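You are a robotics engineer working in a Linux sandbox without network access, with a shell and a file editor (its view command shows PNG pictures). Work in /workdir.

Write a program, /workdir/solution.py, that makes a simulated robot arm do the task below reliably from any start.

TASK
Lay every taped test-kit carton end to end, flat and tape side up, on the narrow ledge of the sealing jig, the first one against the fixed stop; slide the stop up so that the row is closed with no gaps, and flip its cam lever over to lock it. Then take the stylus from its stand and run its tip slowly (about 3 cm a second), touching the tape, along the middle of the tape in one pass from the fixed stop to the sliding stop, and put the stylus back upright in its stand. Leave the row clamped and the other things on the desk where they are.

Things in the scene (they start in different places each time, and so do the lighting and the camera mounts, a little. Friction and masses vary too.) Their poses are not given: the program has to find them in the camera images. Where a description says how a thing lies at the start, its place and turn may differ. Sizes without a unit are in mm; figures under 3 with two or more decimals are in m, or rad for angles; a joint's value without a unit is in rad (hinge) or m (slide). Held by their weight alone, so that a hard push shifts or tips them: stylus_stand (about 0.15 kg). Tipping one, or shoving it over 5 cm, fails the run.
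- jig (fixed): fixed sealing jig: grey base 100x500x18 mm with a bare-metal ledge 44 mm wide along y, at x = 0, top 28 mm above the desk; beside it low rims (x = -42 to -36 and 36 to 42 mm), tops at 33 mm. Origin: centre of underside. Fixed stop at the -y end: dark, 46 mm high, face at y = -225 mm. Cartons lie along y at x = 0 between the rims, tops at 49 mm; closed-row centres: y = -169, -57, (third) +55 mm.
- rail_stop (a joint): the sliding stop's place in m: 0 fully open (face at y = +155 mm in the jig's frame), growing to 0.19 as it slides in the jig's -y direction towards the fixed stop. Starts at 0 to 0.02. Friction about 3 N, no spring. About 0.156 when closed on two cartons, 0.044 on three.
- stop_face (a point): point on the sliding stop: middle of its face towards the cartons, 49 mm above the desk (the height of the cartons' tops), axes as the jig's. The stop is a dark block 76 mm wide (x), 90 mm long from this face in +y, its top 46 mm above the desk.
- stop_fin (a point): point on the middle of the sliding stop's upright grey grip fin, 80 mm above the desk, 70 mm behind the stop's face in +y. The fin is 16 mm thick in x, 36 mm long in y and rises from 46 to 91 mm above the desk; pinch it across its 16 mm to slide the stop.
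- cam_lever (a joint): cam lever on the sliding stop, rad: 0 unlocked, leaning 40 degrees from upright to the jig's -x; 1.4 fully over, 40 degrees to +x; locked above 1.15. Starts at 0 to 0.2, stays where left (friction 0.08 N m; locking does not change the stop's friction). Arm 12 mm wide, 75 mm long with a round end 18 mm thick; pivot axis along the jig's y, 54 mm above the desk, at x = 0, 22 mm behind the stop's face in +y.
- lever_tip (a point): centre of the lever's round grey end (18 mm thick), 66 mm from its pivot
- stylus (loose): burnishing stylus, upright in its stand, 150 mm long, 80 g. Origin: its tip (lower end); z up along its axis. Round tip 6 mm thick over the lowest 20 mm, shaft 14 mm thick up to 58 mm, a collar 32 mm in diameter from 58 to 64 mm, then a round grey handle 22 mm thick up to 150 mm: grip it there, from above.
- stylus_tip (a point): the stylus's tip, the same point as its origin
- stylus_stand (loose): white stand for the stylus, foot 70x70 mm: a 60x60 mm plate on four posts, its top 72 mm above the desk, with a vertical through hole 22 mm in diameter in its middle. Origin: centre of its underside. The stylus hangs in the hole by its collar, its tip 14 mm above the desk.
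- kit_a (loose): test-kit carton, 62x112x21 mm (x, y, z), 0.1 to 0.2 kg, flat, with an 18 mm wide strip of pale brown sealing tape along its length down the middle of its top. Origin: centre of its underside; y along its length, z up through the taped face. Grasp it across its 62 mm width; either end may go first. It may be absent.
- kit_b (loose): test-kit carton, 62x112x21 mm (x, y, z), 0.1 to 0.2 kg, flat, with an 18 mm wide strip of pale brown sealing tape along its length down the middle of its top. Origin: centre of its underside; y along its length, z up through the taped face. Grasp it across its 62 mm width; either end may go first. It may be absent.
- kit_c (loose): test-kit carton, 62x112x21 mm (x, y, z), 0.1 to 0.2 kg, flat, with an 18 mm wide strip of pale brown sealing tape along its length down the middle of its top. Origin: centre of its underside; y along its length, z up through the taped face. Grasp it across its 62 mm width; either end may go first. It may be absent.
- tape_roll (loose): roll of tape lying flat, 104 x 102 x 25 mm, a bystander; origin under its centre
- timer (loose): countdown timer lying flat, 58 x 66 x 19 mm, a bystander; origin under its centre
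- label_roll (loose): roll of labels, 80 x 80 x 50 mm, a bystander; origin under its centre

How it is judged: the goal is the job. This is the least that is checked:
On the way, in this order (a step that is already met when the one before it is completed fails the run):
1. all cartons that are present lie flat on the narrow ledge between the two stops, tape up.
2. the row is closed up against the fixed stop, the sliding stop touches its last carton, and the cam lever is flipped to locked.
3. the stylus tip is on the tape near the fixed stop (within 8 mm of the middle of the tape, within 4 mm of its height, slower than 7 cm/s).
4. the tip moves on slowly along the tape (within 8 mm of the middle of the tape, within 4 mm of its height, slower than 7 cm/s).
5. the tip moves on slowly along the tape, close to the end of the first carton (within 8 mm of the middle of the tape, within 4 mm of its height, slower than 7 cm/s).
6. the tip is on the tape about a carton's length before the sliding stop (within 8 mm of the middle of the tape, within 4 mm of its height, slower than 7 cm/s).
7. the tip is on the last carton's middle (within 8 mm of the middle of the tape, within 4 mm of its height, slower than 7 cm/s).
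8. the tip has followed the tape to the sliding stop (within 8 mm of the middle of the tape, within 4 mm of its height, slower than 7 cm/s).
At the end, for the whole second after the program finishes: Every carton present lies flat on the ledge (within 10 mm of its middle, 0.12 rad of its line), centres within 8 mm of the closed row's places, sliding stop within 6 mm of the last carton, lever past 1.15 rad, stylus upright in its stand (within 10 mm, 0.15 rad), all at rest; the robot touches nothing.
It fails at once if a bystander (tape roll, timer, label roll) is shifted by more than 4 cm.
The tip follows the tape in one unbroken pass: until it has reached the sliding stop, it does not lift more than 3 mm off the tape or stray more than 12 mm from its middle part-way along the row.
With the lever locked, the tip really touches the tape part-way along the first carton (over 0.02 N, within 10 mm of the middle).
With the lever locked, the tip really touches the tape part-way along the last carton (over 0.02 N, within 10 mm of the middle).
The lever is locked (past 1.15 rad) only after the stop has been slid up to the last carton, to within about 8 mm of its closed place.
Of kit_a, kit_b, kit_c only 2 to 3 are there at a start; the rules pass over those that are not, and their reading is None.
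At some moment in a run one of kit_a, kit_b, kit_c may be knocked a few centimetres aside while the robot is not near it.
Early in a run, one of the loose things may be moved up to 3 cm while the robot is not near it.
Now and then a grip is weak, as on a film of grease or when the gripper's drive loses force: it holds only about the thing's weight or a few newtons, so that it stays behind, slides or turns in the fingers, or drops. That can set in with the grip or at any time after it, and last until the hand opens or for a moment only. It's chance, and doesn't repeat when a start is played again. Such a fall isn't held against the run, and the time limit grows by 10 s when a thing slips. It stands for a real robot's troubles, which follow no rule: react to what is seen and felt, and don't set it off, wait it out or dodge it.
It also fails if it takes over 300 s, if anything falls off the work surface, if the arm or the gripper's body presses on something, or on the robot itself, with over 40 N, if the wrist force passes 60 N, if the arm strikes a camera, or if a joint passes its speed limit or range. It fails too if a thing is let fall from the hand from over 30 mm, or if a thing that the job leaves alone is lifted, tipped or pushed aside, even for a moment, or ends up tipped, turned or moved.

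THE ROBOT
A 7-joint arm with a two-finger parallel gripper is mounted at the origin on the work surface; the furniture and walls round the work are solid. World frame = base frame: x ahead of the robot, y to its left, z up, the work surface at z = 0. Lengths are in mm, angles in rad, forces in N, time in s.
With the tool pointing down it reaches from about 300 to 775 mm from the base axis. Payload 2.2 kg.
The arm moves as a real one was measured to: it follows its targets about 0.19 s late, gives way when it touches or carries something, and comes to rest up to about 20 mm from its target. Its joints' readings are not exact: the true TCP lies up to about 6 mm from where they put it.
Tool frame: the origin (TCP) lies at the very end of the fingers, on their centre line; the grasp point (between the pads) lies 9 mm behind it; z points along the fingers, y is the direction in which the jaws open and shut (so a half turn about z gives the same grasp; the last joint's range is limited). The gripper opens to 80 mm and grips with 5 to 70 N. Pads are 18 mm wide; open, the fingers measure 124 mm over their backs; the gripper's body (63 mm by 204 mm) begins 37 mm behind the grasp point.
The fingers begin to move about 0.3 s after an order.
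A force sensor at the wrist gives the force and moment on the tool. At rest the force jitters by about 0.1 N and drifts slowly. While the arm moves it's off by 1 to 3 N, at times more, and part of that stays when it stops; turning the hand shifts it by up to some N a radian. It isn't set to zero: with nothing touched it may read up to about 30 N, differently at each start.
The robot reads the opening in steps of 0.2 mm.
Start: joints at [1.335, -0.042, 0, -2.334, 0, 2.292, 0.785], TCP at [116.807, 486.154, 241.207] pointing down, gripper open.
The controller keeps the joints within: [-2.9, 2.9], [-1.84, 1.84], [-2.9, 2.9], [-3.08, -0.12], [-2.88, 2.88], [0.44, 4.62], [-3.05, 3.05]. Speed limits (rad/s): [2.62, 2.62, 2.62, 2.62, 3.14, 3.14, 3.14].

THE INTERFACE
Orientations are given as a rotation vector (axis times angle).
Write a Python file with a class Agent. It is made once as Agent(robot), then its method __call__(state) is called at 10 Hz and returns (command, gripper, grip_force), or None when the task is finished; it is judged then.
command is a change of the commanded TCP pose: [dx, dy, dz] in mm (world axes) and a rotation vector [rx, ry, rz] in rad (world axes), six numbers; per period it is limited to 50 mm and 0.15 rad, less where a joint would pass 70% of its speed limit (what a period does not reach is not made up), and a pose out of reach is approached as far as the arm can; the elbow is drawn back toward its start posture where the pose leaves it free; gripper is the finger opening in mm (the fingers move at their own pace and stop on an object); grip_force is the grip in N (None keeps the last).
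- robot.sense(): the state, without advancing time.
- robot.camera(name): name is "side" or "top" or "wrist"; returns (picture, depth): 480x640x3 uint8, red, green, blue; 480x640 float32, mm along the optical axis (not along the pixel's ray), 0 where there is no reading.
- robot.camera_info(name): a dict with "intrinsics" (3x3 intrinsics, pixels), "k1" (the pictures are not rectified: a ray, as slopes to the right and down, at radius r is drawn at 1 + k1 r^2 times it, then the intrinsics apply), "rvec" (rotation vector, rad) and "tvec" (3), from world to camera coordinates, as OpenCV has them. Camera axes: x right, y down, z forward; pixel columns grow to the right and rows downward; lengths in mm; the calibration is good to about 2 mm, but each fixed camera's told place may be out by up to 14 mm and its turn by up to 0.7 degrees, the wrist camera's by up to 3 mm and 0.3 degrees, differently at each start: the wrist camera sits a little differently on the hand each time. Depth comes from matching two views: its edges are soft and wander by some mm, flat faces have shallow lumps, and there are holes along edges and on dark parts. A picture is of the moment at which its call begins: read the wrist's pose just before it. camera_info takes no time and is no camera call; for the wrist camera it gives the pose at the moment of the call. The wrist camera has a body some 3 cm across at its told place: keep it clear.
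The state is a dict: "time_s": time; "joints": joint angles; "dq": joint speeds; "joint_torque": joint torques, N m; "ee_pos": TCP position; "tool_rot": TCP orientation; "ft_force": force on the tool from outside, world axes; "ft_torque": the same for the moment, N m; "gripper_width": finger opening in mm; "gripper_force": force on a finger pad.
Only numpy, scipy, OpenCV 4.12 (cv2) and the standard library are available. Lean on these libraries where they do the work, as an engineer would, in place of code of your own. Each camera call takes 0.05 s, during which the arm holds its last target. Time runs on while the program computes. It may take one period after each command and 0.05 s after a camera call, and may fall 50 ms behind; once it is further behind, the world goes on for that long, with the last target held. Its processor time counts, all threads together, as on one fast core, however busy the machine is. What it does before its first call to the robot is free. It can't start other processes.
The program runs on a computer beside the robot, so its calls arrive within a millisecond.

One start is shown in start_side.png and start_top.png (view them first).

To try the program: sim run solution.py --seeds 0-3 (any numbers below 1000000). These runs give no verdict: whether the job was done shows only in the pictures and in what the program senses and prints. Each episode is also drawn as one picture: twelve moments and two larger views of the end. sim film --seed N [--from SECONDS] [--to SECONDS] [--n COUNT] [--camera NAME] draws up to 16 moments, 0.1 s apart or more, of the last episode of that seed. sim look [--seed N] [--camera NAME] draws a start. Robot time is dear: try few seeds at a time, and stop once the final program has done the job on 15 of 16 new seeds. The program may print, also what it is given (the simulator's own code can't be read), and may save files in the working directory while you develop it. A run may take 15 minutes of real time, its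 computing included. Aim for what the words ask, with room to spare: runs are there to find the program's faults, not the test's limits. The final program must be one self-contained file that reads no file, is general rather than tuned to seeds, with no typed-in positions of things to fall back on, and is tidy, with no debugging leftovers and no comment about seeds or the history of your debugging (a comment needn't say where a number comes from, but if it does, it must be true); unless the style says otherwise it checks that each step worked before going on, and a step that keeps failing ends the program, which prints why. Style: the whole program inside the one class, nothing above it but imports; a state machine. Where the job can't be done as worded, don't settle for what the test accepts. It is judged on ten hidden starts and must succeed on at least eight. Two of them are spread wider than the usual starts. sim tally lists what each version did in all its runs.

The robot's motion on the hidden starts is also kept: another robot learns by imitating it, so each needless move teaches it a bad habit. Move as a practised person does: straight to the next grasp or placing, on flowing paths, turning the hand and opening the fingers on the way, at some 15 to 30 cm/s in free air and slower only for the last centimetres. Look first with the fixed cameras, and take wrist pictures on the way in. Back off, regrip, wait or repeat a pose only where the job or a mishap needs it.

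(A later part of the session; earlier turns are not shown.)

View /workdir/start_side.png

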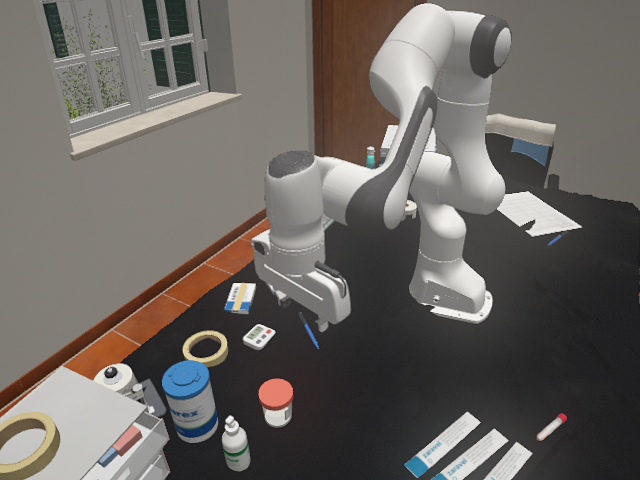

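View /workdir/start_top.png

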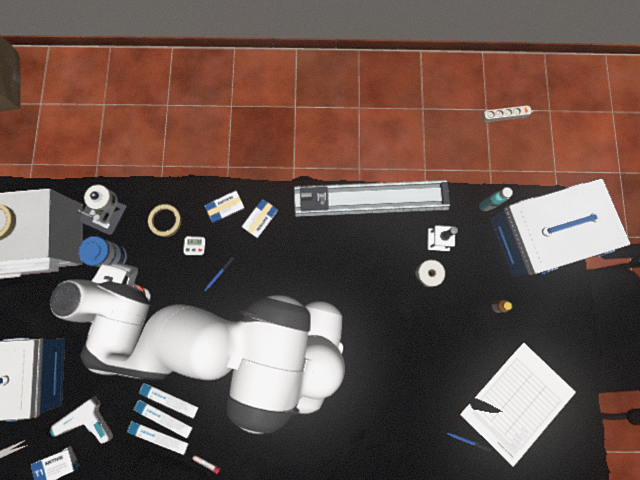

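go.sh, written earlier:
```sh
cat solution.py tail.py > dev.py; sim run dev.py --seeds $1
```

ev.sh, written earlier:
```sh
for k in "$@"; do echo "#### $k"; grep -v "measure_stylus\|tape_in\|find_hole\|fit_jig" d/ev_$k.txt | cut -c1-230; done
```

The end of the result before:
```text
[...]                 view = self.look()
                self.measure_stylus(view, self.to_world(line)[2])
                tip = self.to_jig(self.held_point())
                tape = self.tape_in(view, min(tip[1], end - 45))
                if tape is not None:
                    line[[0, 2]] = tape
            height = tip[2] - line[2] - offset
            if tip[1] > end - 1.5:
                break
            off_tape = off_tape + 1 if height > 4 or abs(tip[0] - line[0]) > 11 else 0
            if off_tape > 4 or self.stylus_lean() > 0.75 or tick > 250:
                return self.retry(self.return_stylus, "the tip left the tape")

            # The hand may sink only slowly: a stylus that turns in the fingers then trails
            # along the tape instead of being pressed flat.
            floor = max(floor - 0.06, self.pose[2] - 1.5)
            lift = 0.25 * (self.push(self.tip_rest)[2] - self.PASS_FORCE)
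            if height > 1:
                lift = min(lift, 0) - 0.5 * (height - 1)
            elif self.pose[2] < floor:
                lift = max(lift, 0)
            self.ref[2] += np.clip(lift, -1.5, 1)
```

```bash
cd /workdir && wc -l solution.py && cat solution.py
```

```bash
cd /workdir && sim tally; cat go.sh; cat ev.sh; cat tail.py
```

```text
1376 solution.py
import inspect
import itertools
from collections import Counter, deque
from types import SimpleNamespace

import cv2
import numpy as np
from scipy.optimize import least_squares
from scipy.spatial.transform import Rotation


class Agent:
    """Lays the cartons in the jig, clamps the row and burnishes its tape.

    A state machine: each state is a method that yields once per control period that it
    takes and returns the next state. Units are mm, rad, N and s. A pose is [x, y, z, yaw, pitch,
    roll]; zero angles point the fingers down with the wrist camera on the +x side.
    """

    DT = 0.1
    FAST = 280.0
    TURN_RATE = 1.15
    MAX_TRIES = 5

    # The arm in SI units: its links (offset, length, twist in quarter turns) and a
    # spring-damper model fitted to its recorded motion.
    LINKS = np.array([(0, 0.333, 0), (0, 0, -1), (0, 0.316, 1), (0.0825, 0, 1),
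                      (-0.0825, 0.384, -1), (0, 0, 1), (0.088, 0, 1)])
    JOINT_SPEEDS = np.repeat([2.62, 3.14], [4, 3])
    HAND_STIFFNESS, HAND_DAMPING = np.repeat([382, 16], 3), np.repeat([31, 2.1], 3)
    JOINT_STIFFNESS = np.array([24, 26, 61, 25, 46, 24, 11.7])
    JOINT_DAMPING = np.array([3.0, 6.0, 6.5, 5.1, 2.9, 1.6, 0.93])
    JOINT_FRICTION = np.array([0.52, 0.98, 0.65, 0.84, 0.92, 0.75, 0.48])
    MASSES = (7.3, 2.4, 2.4)
    DEAD_TIME = 0.08

    LENGTH, WIDTH, THICK = 112.0, 62.0, 21.0      # carton
    LEDGE_Z, ROW_Z = 28.0, 49.0                   # jig frame
    FIXED_FACE, OPEN_FACE, JIG_END = -225.0, 155.0, 250.0
    FIN_Y, LEVER_Y = 70.0, 22.0                   # behind the sliding stop's face
    PLATE_Z, HANG_Z, STYLUS_LENGTH = 72.0, 14.0, 150.0

    CARTON_DEPTH = 12.0                           # fingertips below the top of what they hold
    STYLUS_DEPTH = 32.0
    PASS_SPEED, PASS_FORCE, PASS_MARGIN = 30.0, 2.0, 6.0

    def __init__(self, robot):
        self.robot = robot
        self.machine = self.run()
        self.tries = Counter()
        self.rays = {}
        # Motion
        self.sensed = self.pose = self.ref = self.sent = None
        self.plan = np.zeros((0, 6))
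        self.bias = np.zeros(6)
        self.adapt = np.ones(6)
        self.miss = np.zeros(6)
        self.rubbing = np.zeros(7)
        self.history = deque(maxlen=6)
        self.misses = deque(maxlen=4)
        self.forces = deque(maxlen=3)
        self.free_force = None
        self.opening, self.grip = 80.0, 35.0
        # Calibration
        self.mount = np.zeros(3)                  # wrist camera's seat, tool frame
        self.tilt = np.zeros(3)                   # the turn of the hand that the joints do not report
        self.lens = self.top_level = self.top_height = None
        # Scene; what the top camera finds is kept in the jig's frame
        self.jig = self.top_jig = None
        self.jig_seen = self.end_seen = False
        self.doubt = np.diag([20, 0.007, 0.015]) ** 2   # of the jig's x and yaw and the hand's yaw
        self.faces = [self.OPEN_FACE - 20, self.OPEN_FACE]   # where the sliding stop may be
        self.loose = []
        self.accounted = False
        self.low = self.tall = self.stand = self.hole = None
        # Progress
        self.count = self.placed = 0
        self.row_end = self.FIXED_FACE
        self.held = self.grasp = self.free_spot = self.parking = None
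        self.tape = self.tip_rest = None
        self.lever = 0.0
        self.burnished = False

    def __call__(self, state):
        self.observe(state)
        try:
            next(self.machine)
        except StopIteration:
            return None
        return self.command(), self.opening, self.grip

    # ------------------------------------------------------------------ states

    def run(self):
        state = self.start
        while state is not None:
            self.adapt[:] = 1
            result = state()
            state = (yield from result) if inspect.isgenerator(result) else result

    def retry(self, state, why):
        """The state that mends a failed step, or the end if the step keeps failing."""
        self.tries[why] += 1
        if self.tries[why] >= self.MAX_TRIES:
            print(f"Giving up: {why} ({self.tries[why]} times).")
            return None
        print(f"{self.sensed['time_s']:.1f} s: {why}; trying again.")
        return state

    def start(self):
        self.survey()
        if self.jig is None or self.stand is None or not self.loose:
            yield
            return self.retry(self.start, "the jig, the stand or the cartons are not in sight")
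        self.calibrate_mount(self.look())
        return self.pick_carton

    def find_carton(self):
        self.survey()
        if self.loose and not self.strays():
            return self.pick_carton
        return self.grip_fin if self.placed == self.count and not self.loose else self.look_round

    def look_round(self):
        """Moves the arm out of the top camera's way until every carton is in sight."""
        for point in ([-60, 400, 170], [-100, -60, 220]):
            if not self.accounted:
                self.travel(self.jig_pose(point))
                while len(self.plan) and not self.accounted:
                    yield from self.wait(4)
                    self.survey()
                self.brake()
        if self.loose:
            return self.pick_carton
        if self.accounted:
            return self.grip_fin
        return self.retry(self.look_round, "a carton is missing or is not lying tape up")

    def pick_carton(self):
        clutter = np.vstack([self.to_world(self.low), self.obstacles()])
        options = [self.choose_grasp(self.to_world(c.centre), self.yawed(c.yaw + self.jig[3]), clutter)
                   for c in self.strays()[:1] or self.loose]
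        grasp = min(options, key=lambda g: g.cost + 0.01 * np.linalg.norm(g.pose[:2] - self.pose[:2]))
        self.opening = max(grasp.opening, self.opening)
        self.travel(grasp.above)

        sightings = 0
        for limits in ((60, 95, 0.4), (20, 40, 0.1), (8, 20, 0.1)):
            yield from self.until(lambda: self.near(*limits))
            view = self.look()
            carton = self.find_in(view, grasp.centre)
            if carton is not None:
                if not self.jig_seen and not sightings:
                    self.jig[:2] += carton.centre[:2] - grasp.centre[:2]
                clutter = np.vstack([self.clutter_in(view), self.obstacles()])
                grasp = self.choose_grasp(carton.centre, carton.axes, clutter, grasp)
                self.opening = grasp.opening
                self.glide(grasp.above, 120, 3)
                sightings += 1
                if sightings == 2:
                    break
            yield
        if not sightings:
            return self.retry(self.find_carton, "the carton is not where it was seen")

        yield from self.until(lambda: self.near(3, 30, 0.04))
        rest = self.force()
        self.glide(grasp.pose, 110, 4)
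        yield from self.until(lambda: self.near(2.5, 6) or self.push(rest)[2] > 9, 8)
        if not self.near(5, 7):
            yield from self.back_off(60)
            return self.retry(self.find_carton, "the fingers did not get round the carton")
        if not (yield from self.pinch(self.WIDTH, 35)):
            yield from self.release(78)
            yield from self.back_off(60)
            return self.retry(self.find_carton, "the fingers missed the carton")
        self.grasp, self.held = grasp, grasp.held
        if self.free_spot is None:
            self.free_spot = grasp.centre
        self.survey()
        if not self.strays():
            return self.carry_carton
        if not self.on_jig(self.to_jig(grasp.centre)):
            yield from self.release(78)
            return self.retry(self.pick_carton, "a carton on the jig is out of place")
        if self.strays()[0].centre[1] > self.row_end + 1.5 * self.LENGTH + 12:
            return self.carry_carton
        self.parking = self.hand_for(self.free_spot, grasp.pose[3])
        return self.park_carton

    def carry_carton(self):
        """Carries the carton to its place, measuring it and the jig on the way."""
        self.travel(self.slot_pose(self.slot_gap(), 22))
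        lifted = self.pose[2] + 25
        jig_end = np.array([0, self.JIG_END, self.LEDGE_Z])
        pictures = [lambda: self.pose[2] > lifted,
                    lambda: self.near(25, 70, 0.1),
                    lambda: self.near(5, 25, 0.05)]
        while pictures:
            if not self.holding(self.WIDTH):
                return self.retry(self.seek_carton, "the carton slipped from the fingers")
            due = pictures[0]() or not len(self.plan)
            if due or (not self.end_seen and self.in_upper_view(self.to_world(jig_end))):
                view = self.look()
                self.fit_jig(view)
                if self.measure_carton(view):
                    self.glide(self.slot_pose(self.slot_gap(), 22), 100, 4)
                elif due:
                    self.parking = (self.grasp.pose if len(pictures) == 3 else
                                    self.slot_pose(self.slot_gap(), 0, self.grasp.held))
                    return self.retry(self.park_carton, "the carton has turned in the fingers")
                if due:
                    pictures.pop(0)
            yield
        return self.lay_carton

    def park_carton(self):
        """Sets the carton down by feel, to be picked up afresh."""
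        self.brake()
        self.travel(self.parking + [0, 0, 45, 0, 0, 0])
        yield from self.until(lambda: self.near(4, 15) or not self.holding(self.WIDTH))
        if self.holding(self.WIDTH):
            rest = self.force()
            self.glide(self.parking - [0, 0, 4, 0, 0, 0], 60)
            yield from self.until(lambda: self.push(rest)[2] > 7, 2)
            self.halt()
            yield from self.release(78)
        return self.seek_carton

    def seek_carton(self):
        """Opens the hand, rises and looks for a carton that was left or dropped."""
        self.brake()
        self.held, self.opening = None, 78.0
        self.glide(self.shifted(z=max(0, 105 - self.goal()[2])), 150)
        yield from self.until(lambda: self.near(10, 10) and self.sensed["gripper_width"] > 70)
        below = [SimpleNamespace(centre=self.to_jig(c.centre), yaw=c.yaw - self.jig[3])
                 for c in self.cartons_in(self.look()) if c.ends and not self.in_row(self.to_jig(c.centre))]
        self.survey(also=below)
        return self.pick_carton if self.loose and any(c is b for c in self.loose for b in below) else self.look_round

    def lay_carton(self):
        """Lowers the carton between the rims and slides it up to the end of the row."""
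        yield from self.until(lambda: self.near(2, 14, 0.025) or not self.holding(self.WIDTH), 15)
        rest = self.force()
        self.glide(self.slot_pose(self.slot_gap(), -1.5), 50, 4)

        def height():
            return self.to_jig(self.held_point())[2] - self.ROW_Z

        yield from self.until(lambda: height() < 6 or self.push(rest)[2] > 5 or not self.holding(self.WIDTH))
        self.adapt[2] = 0
        yield from self.until(lambda: height() < 3 or self.push(rest)[2] > 4, 5)
        if not self.holding(self.WIDTH):
            return self.retry(self.seek_carton, "the carton slipped from the fingers")
        if height() > 3.5:
            yield from self.back_off(35)
            return self.retry(self.carry_carton, "the carton did not sink between the rims")

        self.adapt[:] = 0
        self.glide(self.slot_pose(self.slot_gap(final=True), -1.5), 40, 2)
        yield from self.until(lambda: self.push(rest)[1] > 7 or len(self.plan) < 2)
        if self.push(rest)[1] > 7:
            self.halt()
        laid = yield from self.release(78)
        self.row_end = max(self.to_jig(laid)[1] + self.LENGTH / 2,
                           self.FIXED_FACE + (self.placed + 1) * self.LENGTH)
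        self.placed += 1
        return self.find_carton

    def grip_fin(self):
        face = np.mean(self.faces)
        self.travel(self.fin_pose(face, 30))
        yield from self.until(lambda: self.pose[2] > 80)
        self.opening = 44.0
        found = False
        for limits in ((45, 60), (8, 25)):
            yield from self.until(lambda: self.near(*limits))
            view = self.look()
            self.fit_jig(view)
            if self.measure_stop(view):
                found = True
                self.glide(self.fin_pose(self.faces[0], 30), 100, 3)
            yield
        if not found:
            yield from self.back_off(50)
            return self.retry(self.grip_fin, "the sliding stop's fin is not in sight")
        yield from self.until(lambda: self.near(4, 25))
        self.glide(self.fin_pose(self.faces[0]), 100, 3)
        yield from self.until(lambda: self.near(3, 9), 8)
        if not (yield from self.pinch(16, 40)):
            yield from self.release(44)
            return self.retry(self.grip_fin, "the fingers missed the fin")
        self.survey()
        if self.loose:
            yield from self.release(44)
            return self.retry(self.find_carton, "a carton is not in the row")
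        return self.slide_stop

    def slide_stop(self):
        """Slides the stop until the row pushes back."""
        closed = self.FIXED_FACE + self.count * self.LENGTH
        rest = self.force()
        self.adapt[:] = 0
        self.glide(self.fin_pose(closed + 3), 140, 4)
        self.glide(self.fin_pose(closed - 25), 30, 2, max(0, len(self.plan) - 3))
        yield from self.until(lambda: self.push(rest)[1] > 13 or not self.holding(16), 3)
        firm = self.push(rest)[1] > 9
        self.halt()
        self.faces = [self.to_jig(self.pose[:3])[1] - self.FIN_Y]
        seen = self.measure_stop(self.look())
        if seen and firm and abs(self.faces[0] - closed - 3) < 4:
            self.faces = [closed]
            return self.flip_lever
        yield from self.release(44)
        return self.retry(self.grip_fin, "the stop did not close the row")

    def flip_lever(self):
        """Rolls the lever's knob over its arc with the pad of one open finger."""
        def pad_at(lean, back=0, up=0):
            x, z = 66 * np.sin(lean) - 9 - back, 54 + 66 * np.cos(lean) - 9 + 6 * lean + up
            return self.jig_pose([x + 40, self.faces[0] + self.LEVER_Y, z])

        first = self.lever - 0.7
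        beside = pad_at(first, back=7)
        if self.holding(16):
            yield from self.release(80, 14)
            clear = beside + np.r_[self.yawed(self.jig[3]) @ [0, 45, 0], 0, 0, 0]
            self.glide(clear, 80, 3)
            self.glide(beside, 120, 4, 3)
        else:
            self.glide(np.r_[beside[:2], 145, beside[3:]], 150)
            self.glide(beside, 80, 4, len(self.plan))
        yield from self.until(lambda: self.near(4, 4), 8)
        rest = self.force()
        shares = np.cumsum(self.stroke(np.ones(6), 1.7, 6)[:, 0])
        arc = [pad_at(first + (0.72 - first) * share, back=7 * (1 - share) ** 4) for share in shares]
< truncated lines 338-1103 >
...capture("wrist", 2)
        read = Rotation.from_rotvec(state["tool_rot"]).as_matrix()
        view.axes, view.eye = read.T @ view.axes, (view.eye - state["ee_pos"]) @ read + self.mount
        view.tool = self.moved(view.points, view.axes, view.eye)
        view.state = state
        self.lens = view.axes, view.eye
        self.place_view(view)
        return view

    def place_view(self, view):
        view.hand = self.hand_rotation(view.state)
        view.world = self.moved(view.tool, view.hand, view.state["ee_pos"])

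    def level(self, view, normal):
        """Learns the hand's unread tilt from the normal of a face known to be level."""
        if normal[2] > np.cos(0.04):
            x, y, _ = view.state["ee_pos"]
            self.tilt += 0.8 * np.cross(normal, [0, 0, 1]) @ self.yawed(np.arctan2(y, x))
            self.place_view(view)

    def calibrate_mount(self, view):
        """Finds the camera's true seat from the open fingers' pads: 17.6 wide, 18 long."""
        x, y, z = view.tool[np.isfinite(view.tool[..., 2])].T
        pad = (abs(z + 10) < 5) & (abs(abs(y) - 47) < 4) & (abs(x - 9) < 5)
        shelf = (abs(z + 18) < 4.5) & (abs(abs(y) - 44) < 2) & (abs(x) < 4)
        inner = [(abs(z + 11) < 4) & (abs(y - side) < 5) & (abs(x) < 4) for side in (-40, 40)]
        if min(m.sum() for m in (pad, shelf, *inner)) > 10:
            self.mount = np.clip([8.8 - np.median(x[pad]), -np.mean([np.median(y[m]) for m in inner]),
                                  -18 - np.median(z[shelf])], -3.5, 3.5)

    def slopes_of(self, tool_point):
        axes, eye = self.lens
        ray = (tool_point - eye) @ axes
        return ray[:2] / ray[2]

    def in_upper_view(self, point):
        """Whether the wrist camera sees a point beyond the end of a held carton."""
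        right, down = self.slopes_of((point - self.pose[:3]) @ self.rotation(self.pose))
        return abs(right) < 0.7 and -0.55 < down < -0.2

    def cartons_in(self, view):
        """The cartons whose tape shows: the middle of the top, its axes and its yaw."""
        cartons = []
        valid = np.isfinite(view.tool[..., 2])
        corner, far_corner = view.rays[0, 0, :2], view.rays[-1, -1, :2]
        for blob in self.blobs(cv2.morphologyEx(view.tape.astype(np.uint8), cv2.MORPH_OPEN, np.ones((3, 3))), 200):
            if (blob & valid).sum() < 150:
                continue
            points = view.world[blob & valid][::2]
            points = points[abs(points[:, 2] - np.percentile(points[:, 2], 60)) < 10]
            if len(points) < 40:
                continue
            centre, normal = self.fit_plane(points)
            if normal[2] < 0.6:
                continue
            blob &= ~(abs((view.world - centre) @ normal) > 6)        # another carton's tape behind
            points = view.world[valid & (view.value > 80)][::2] - centre
            _, length, _, yaw = self.rectangle(view.world[blob & valid])
            local = points @ self.yawed(yaw)
            face = (abs(points @ normal) < 2.5) & (abs(local[:, 0]) < length / 2) & (abs(local[:, 1]) < 27)
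            if face.sum() < 100:
                continue
            middle, normal = self.fit_plane(points[face])
            centre = centre + middle
            eye = view.state["ee_pos"] + view.hand @ view.eye
            rays = view.rays[blob] @ (view.hand @ view.axes).T
            strip = eye + rays * ((centre - eye) @ normal / (rays @ normal))[:, None]
            flat = Rotation.align_vectors([normal], [[0, 0, 1]])[0].as_matrix()
            middle, length, width, yaw = self.rectangle((strip - centre) @ flat)
            if not (14 < width < 24 and 35 < length < self.LENGTH + 8):
                continue
            axes, centre = flat @ self.yawed(yaw), centre + flat @ [*middle, 0]

            # An end counts only if the camera sees past it.
            shifts = []
            for sign in (-1, 1):
                past = (centre + sign * (length / 2 + 4) * axes[:, 0] - view.state["ee_pos"]) @ view.hand
                col, row = (self.slopes_of(past) - corner) / (far_corner - corner) * (np.array(blob.shape[::-1]) - 1)
                if 0 <= row < blob.shape[0] and 0 <= col < blob.shape[1]:
                    if not view.tool[int(row), int(col), 2] < past[2] - 10:
                        shifts.append(sign * (length - self.LENGTH) / 2)
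            if len(shifts) == 2 and length < self.LENGTH - 10:
                continue
            if shifts:
                centre = centre + np.mean(shifts) * axes[:, 0]
            cartons.append(SimpleNamespace(centre=centre, axes=axes, ends=len(shifts),
                                           yaw=np.arctan2(axes[1, 0], axes[0, 0])))
        return cartons

    def find_in(self, view, expected):
        """The carton lying nearest to the expected place."""
        cartons = [c for c in self.cartons_in(view) if c.ends and np.linalg.norm(c.centre - expected) < 70]
        if not cartons:
            return None
        carton = min(cartons, key=lambda c: np.linalg.norm(c.centre - expected))
        local = (carton.centre - view.state["ee_pos"]) @ view.hand
        axes = view.hand.T @ carton.axes
        if carton.centre[2] < self.THICK + 6:
            self.level(view, carton.axes[:, 2])
        carton.centre, carton.axes = view.state["ee_pos"] + view.hand @ local, view.hand @ axes
        return carton

    def clutter_in(self, view):
        z = view.world[..., 2]
        mask = (view.tool[..., 2] > 8) & (z > 10) & (z < 200) & ((z > 32) | (view.value > 100))
        return self.thinned(view.world[cv2.erode(mask.astype(np.uint8), np.ones((3, 3))) > 0][::3], 4)

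    def measure_carton(self, view):
        """Updates how the carton sits in the hand; false if it is gone or hangs askew."""
        for carton in self.cartons_in(view):
            point = (carton.centre - view.state["ee_pos"]) @ view.hand
            axes = view.hand.T @ carton.axes
            if axes[0, 0] < 0:
                axes = axes * [-1, -1, 1]
            if abs(point[1]) < 8 and abs(point[2] - self.held.point[2]) < 20:
                if not carton.ends:
                    point += axes[:, 0] * ((self.held.point - point) @ axes[:, 0])
                self.held = SimpleNamespace(point=point, axes=axes)
                return axes[:, 0] @ self.grasp.held.axes[:, 0] > np.cos(0.3)
        return False

    def fit_jig(self, view):
        """Matches the jig's cross-section to the picture, and finds its open end if that shows."""
        mask = (view.tool[..., 2] > 16) & view.grey & (view.value > 70) & (abs(view.world[..., 2] - 26) < 18)
        reach = 12 if self.jig_seen else 40
        local = self.to_jig(view.world[mask])
        lane = (abs(local[:, 0]) < 50 + reach) & (abs(local[:, 1] - 10) < (235 if self.end_seen else 270))
        if lane.sum() < 500:
            return
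        local = local[lane][::1 + lane.sum() // 4000]
        middle, span = np.median(local[:, 1]), np.ptp(np.percentile(local[:, 1], [5, 95]))

        def section(x):
            return np.select([abs(x) < 22, abs(x) < 36, abs(x) < 42, abs(x) < 50], [28, 18, 33, 18], np.nan)

        xs, zs = np.arange(-50 - reach, 50.1 + reach, 0.5), np.arange(6, 45.1, 0.5)
        tx, tz = np.meshgrid(np.arange(-49.75, 50, 0.5), np.arange(14.25, 37, 0.5), indexing="ij")
        template = (np.exp(-0.5 * (tz - section(tx)) ** 2) * np.where(abs(abs(tx) - 39) < 3, 2, 1)).astype(np.float32)
        matches = []
        for slope in np.arange(-0.024, 0.025, 0.004) * (1 if self.jig_seen else 2):
            x = local[:, 0] - slope * (local[:, 1] - middle)
            counts = np.histogram2d(x, local[:, 2], (xs, zs))[0].astype(np.float32)
            _, score, _, (col, row) = cv2.minMaxLoc(cv2.matchTemplate(counts, template, cv2.TM_CCORR))
            matches.append((score, slope, xs[row] + 50, zs[col] - 14))
        _, slope, dx, dz = max(matches)
        x = local[:, 0] - slope * (local[:, 1] - middle) - dx
        rest = local[:, 2] - dz - section(x)
        fits = abs(rest) < 2
        if fits.mean() < 0.45 or np.ptp(x[fits]) < 40:
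            return

        # A Kalman step shares the misfit among the jig's x, its yaw and the hand's unread yaw.
        hand = self.to_jig(view.state["ee_pos"])
        gains = np.array([[1, middle, middle - hand[1]], [0, 1, 1]])
        noise = np.diag([0.5, 0.002 + 0.5 / span]) ** 2 * (1 + 2000 / lane.sum()) ** 2
        self.doubt += np.diag([0.6, 0.001, 0.001]) ** 2
        kalman = self.doubt @ gains.T @ np.linalg.inv(gains @ self.doubt @ gains.T + noise)
        shift, jig_turn, hand_turn = kalman @ [dx, slope]
        self.doubt -= kalman @ gains @ self.doubt
        offsets = np.c_[local[fits, :2] - hand[:2], np.ones(fits.sum())]
        rise_x, rise_y, height = np.linalg.lstsq(offsets, rest[fits], rcond=None)[0]
        self.tilt[2] += hand_turn
        if span > 40 and np.ptp(x[fits]) > 65 and lane.sum() > 2000:
            self.level(view, self.yawed(self.jig[3]) @ [-rise_x, -rise_y, 1] / np.linalg.norm([rise_x, rise_y, 1]))
        else:
            height = np.median(rest[fits])
        self.jig = np.r_[self.to_world([shift, 0, dz + height]), self.jig[3] - jig_turn]
        self.jig_seen = True
        self.place_view(view)

        if not self.end_seen:
            local = self.to_jig(view.world[mask])
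            raised = (abs(local[:, 2] - section(local[:, 0])) < 2.5) & (local[:, 2] > 24) & (local[:, 1] < 290)
            every = self.to_jig(view.world[view.tool[..., 2] > 16])
            if raised.sum() > 80:
                end = np.sort(local[raised, 1])[-12]
                beyond = (abs(every[:, 0]) < 42) & (abs(every[:, 1] - end - 10) < 5) & (every[:, 2] < 24)
                if abs(end - self.JIG_END) < 40 and beyond.sum() > 80:
                    self.jig[:3] = self.to_world([0, end - self.JIG_END, 0])
                    self.end_seen = True

    def measure_stop(self, view):
        """Finds the sliding stop's face from the back end of its fin."""
        x, y, z = self.to_jig(view.world[np.isfinite(view.world[..., 2])]).T
        fin = (abs(x) < 6) & (abs(z - 90) < 4) & (abs(y - np.mean(self.faces) - self.FIN_Y - 20) < 70)
        if fin.sum() < 40:
            return False
        self.faces = [np.percentile(y[fin], 99) - 17.5 - self.FIN_Y]
        return True

    def lever_angle(self, view):
        x, y, z = self.to_jig(view.world[view.tool[..., 2] > 2]).T
        knob = (abs(y - self.faces[0] - self.LEVER_Y) < 12) & (abs(np.hypot(x, z - 54) - 66) < 11) & (z > 90)
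        if knob.sum() < 30:
            return None
        return 0.7 + np.arcsin(np.clip(np.mean(np.percentile(x[knob], [2, 98])) / 66, -1, 1))

    def find_hole(self, view, expected):
        """Updates the hole's place from the stand's plate, if the whole outline shows."""
        around = np.linalg.norm(view.world[..., :2] - expected[:2], axis=2) < 80
        plate = around & (abs(view.world[..., 2] - self.PLATE_Z) < 9) & (view.value > 120)
        plate = cv2.morphologyEx(plate.astype(np.uint8), cv2.MORPH_OPEN, np.ones((3, 3))) > 0
        if plate.sum() < 300:
            return False
        centre, normal = self.fit_plane(view.world[plate])
        flat = plate & (abs((view.world - centre) @ normal) < 1.5)
        parts = self.blobs(cv2.morphologyEx(flat.astype(np.uint8), cv2.MORPH_OPEN, np.ones((3, 3))), 100)
        if not parts:
            return False
        self.level(view, normal)
        points = view.world[np.any(parts, axis=0)]
        centre, length, width, _ = self.rectangle(points)
        if width < 55 or length > 64:
            return False
        self.hole = np.r_[centre, np.median(points[:, 2])]
        return True

    def find_stylus(self, view, expected):
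        """The middle of the top of the stylus standing near the expected place."""
        around = (np.linalg.norm(view.world[..., :2] - expected[:2], axis=2) < 60) & (view.tool[..., 2] > 3)
        points = view.world[around & (abs(view.world[..., 2] - expected[2]) < 12)]
        if len(points) < 100:
            return None
        disc = points[abs(points[:, 2] - np.percentile(points[:, 2], 70, method="nearest")) < 1.5]
        disc = disc[np.linalg.norm(disc - np.median(disc, axis=0), axis=1) < 14]
        if len(disc) < 50:
            return None
        low, high = np.percentile(disc[:, :2], [2, 98], axis=0)
        if np.any(abs(high - low - 20) > 4):
            return None
        return np.r_[(low + high) / 2, np.median(disc[:, 2])]

    def measure_stylus(self, view, floor):
        """Fits the stylus's shape to what hangs below the fingers; false if it is not there."""
        x, y, z = view.tool.transpose(2, 0, 1)
        points = view.tool[(abs(y) < 18) & (z > 3) & (np.hypot(x, z) < 95) & (view.world[..., 2] > floor + 5)]
        handle = points[abs(np.linalg.norm(points - [0, 0, -9], axis=1) - 30) < 8]
        if len(handle) < 30 or not self.holding(22):
            return False
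        points = points[::1 + len(points) // 400].astype(float)

        def frame(guess):
            side, front, reach, pitch, roll = guess
            axes = Rotation.from_euler("yx", [pitch, roll]).as_matrix() * [1, -1, -1]
            return SimpleNamespace(point=[front, side, -9] - reach * axes[:, 2], axes=axes)

        def distances(guess):
            held = frame(guess)
            local = (points - held.point) @ held.axes
            radius, along = np.hypot(local[:, 0], local[:, 1]), local[:, 2]
            gaps = np.array([[radius - r, np.maximum(low - along, along - high)]
                             for r, low, high in ((16, 45, 64), (11, 60, 150))])
            return (np.linalg.norm(np.maximum(gaps, 0), axis=1) + np.minimum(gaps.max(axis=1), 0)).min(axis=0)

        middle = np.median(handle, axis=0)
        pitch = np.arctan2(middle[0], middle[2] + 9) - np.arcsin(9 / 30)
        guess = min(([0, 0, reach, pitch + turn, 0] for reach in range(100, 150, 4) for turn in (-0.08, 0, 0.08)),
                    key=lambda g: np.minimum(abs(distances(g)), 4).sum())
        fit = least_squares(lambda g: np.r_[distances(g), 100 * g[4]], guess, loss="cauchy", f_scale=0.7,
                            x_scale=[1, 1, 1, 0.02, 0.02], max_nfev=12)
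        if np.mean(abs(fit.fun) < 1.5) > 0.6:
            self.held = frame(fit.x)
        return True

    def tape_in(self, view, start):
        """[x, z] in the jig's frame of the tape's middle over the stretch from y = `start`."""
        points = self.to_jig(view.world[view.tape & np.isfinite(view.world[..., 2])])
        x, y, z = points.T
        points = points[(abs(x) < 25) & (abs(z - self.ROW_Z) < 8) & (y > start + 15) & (y < start + 45)]
        if len(points) < 60:
            return None
        left, right = np.percentile(points[:, 0], [3, 97])
        if abs(right - left - 17) > 4:
            return None
        return np.array([(left + right) / 2, np.median(points[:, 2])])
```

```text
version 1, probe.py: 2 runs, on seeds 1-2; peak wrist force 0 N, highest fall 0 mm, largest shift of a thing to be left alone 0 mm
version 2, probe.py: 1 runs, on seeds 1; peak wrist force 17 N, highest fall 0 mm, largest shift of a thing to be left alone 0 mm
version 3, dev.py: 1 runs, on seeds 1; peak wrist force 38 N, highest fall 0 mm, largest shift of a thing to be left alone 0 mm
version 4, dev.py: 1 runs, on seeds 2; peak wrist force 14 N, highest fall 0 mm, largest shift of a thing to be left alone 0 mm
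version 5, dev.py: 4 runs, on seeds 14,29,38-39; peak wrist force 15 N, highest fall 0 mm, largest shift of a thing to be left alone 0 mm
version 6, dev.py: 1 runs, on seeds 33; peak wrist force 48 N, highest fall 0 mm, largest shift of a thing to be left alone 0 mm
version 7, dev.py: 1 runs, on seeds 23; peak wrist force 11 N, highest fall 109 mm, largest shift of a thing to be left alone 0 mm
version 8, dev.py: 1 runs, on seeds 33; peak wrist force 14 N, highest fall 0 mm, largest shift of a thing to be left alone 0 mm
version 9, dev.py: 1 runs, on seeds 23; peak wrist force 14 N, highest fall 84 mm, largest shift of a thing to be left alone 0 mm
version 10, dev.py: 1 runs, on seeds 21; peak wrist force 7 N, highest fall 0 mm, largest shift of a thing to be left alone 0 mm
version 11, dev.py: 1 runs, on seeds 21; peak wrist force 14 N, highest fall 1 mm, largest shift of a thing to be left alone 0 mm
The program as it stands hasn't run.
cat solution.py tail.py > dev.py; sim run dev.py --seeds $1
for k in "$@"; do echo "#### $k"; grep -v "measure_stylus\|tape_in\|find_hole\|fit_jig" d/ev_$k.txt | cut -c1-230; done


import pickle, time, os
Base = Agent
class Rec:
    def __init__(s, r, out): s.r, s.out = r, out
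    def sense(s): return s.r.sense()
    def camera_info(s, n): return s.r.camera_info(n)
    def camera(s, n):
        st, i = s.r.sense(), s.r.camera_info(n); p = s.r.camera(n)
        k = 2 if n == 'wrist' else 1
        s.out.append((n, st, i, p[0][::k, ::k].copy(), (p[1][::k, ::k]*10+.5).astype(np.uint16))); return p
class Agent(Base):
    def __init__(s, robot):
        s.pics, s.log, s.name, s.ev = [], [], '', []
        np.set_printoptions(precision=2, suppress=True, linewidth=200)
        Base.__init__(s, Rec(robot, s.pics))
        for n in 'start find_carton pick_carton carry_carton seek_carton park_carton lay_carton grip_fin slide_stop flip_lever pick_stylus draw_stylus touch_tape burnish return_stylus stylus_lost finish lift_stylus check_lever look_round'.split():
            if hasattr(s, n): setattr(s, n, s.wrap(n, getattr(s, n)))
        f = lambda a: np.round(a, 2)
        show = dict(
            survey=lambda r: ([(f(c.centre), f(c.yaw)) for c in s.loose], s.accounted, s.placed, s.row_end, s.stand, s.count),
            calibrate_mount=lambda r: s.mount,
            find_in=lambda r: r and (r.centre, f(r.yaw), r.ends, s.tilt*1000),
            choose_grasp=lambda r: (f(r.choice), f(r.cost)),
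            fit_jig=lambda r: (s.jig*[1,1,1,1000], s.end_seen, s.tilt*1000),
            measure_carton=lambda r: (r, s.held.point, s.held.axes[:,0]*1000, s.held.axes[:,2]*1000),
            measure_stop=lambda r: (r, f(s.faces)), lever_angle=lambda r: r,
            find_hole=lambda r: (r, s.hole, s.tilt*1000), find_stylus=lambda r: r,
            measure_stylus=lambda r: (r, s.held.point, s.held.axes[:,2]*1000), tape_in=lambda r: r, travel=lambda r: (len(s.plan), s.goal()))
        for n, g in show.items():
            if hasattr(s, n): setattr(s, n, s.spy(n, getattr(s, n), g))
    def spy(s, n, f, g):
        def h(*a, **k):
            t = time.process_time(); r = f(*a, **k); t = time.process_time()-t
            s.ev.append('   %.2f #%d %s %dms %s' % (s.sensed['time_s'], len(s.pics)-1, n, t*1000, str(g(r)).replace('array','').replace('np.float64',''))); return r
        return h
    def wrap(s, n, f):
        def g():
            s.name = n; s.ev.append('%.2f == %s pose %s err %s row_end %.1f' % (s.sensed['time_s'], n, s.pose[:4], (s.pose-s.goal())[:3], s.row_end))
            r = f()
            return (yield from r) if inspect.isgenerator(r) else r
        return g
    def __call__(s, st):
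        try: r = Base.__call__(s, st)
        except Exception:
            import traceback; traceback.print_exc(); print(traceback.format_exc()); r = None
        s.log.append(dict(st=st, name=s.name, ref=s.ref.copy(), pose=s.pose.copy(), bias=s.bias.copy(), sent=s.sent.copy(), miss=s.miss.copy(), goal=s.goal(),
                          tip=None if s.held is None else s.to_jig(s.held_point())))
        if r is None or (st['time_s'] > 200):
            key = '%d' % (abs(s.pics[0][2]['tvec'].sum())*100 % 100000)
            open('d/ev_%s.txt' % key, 'w').write('\n'.join(s.ev)+'\n')
            pickle.dump((s.log, s.pics[:110]), open('d/run_%s.pkl' % key, 'wb')); print('key', key); return None
        return r
```

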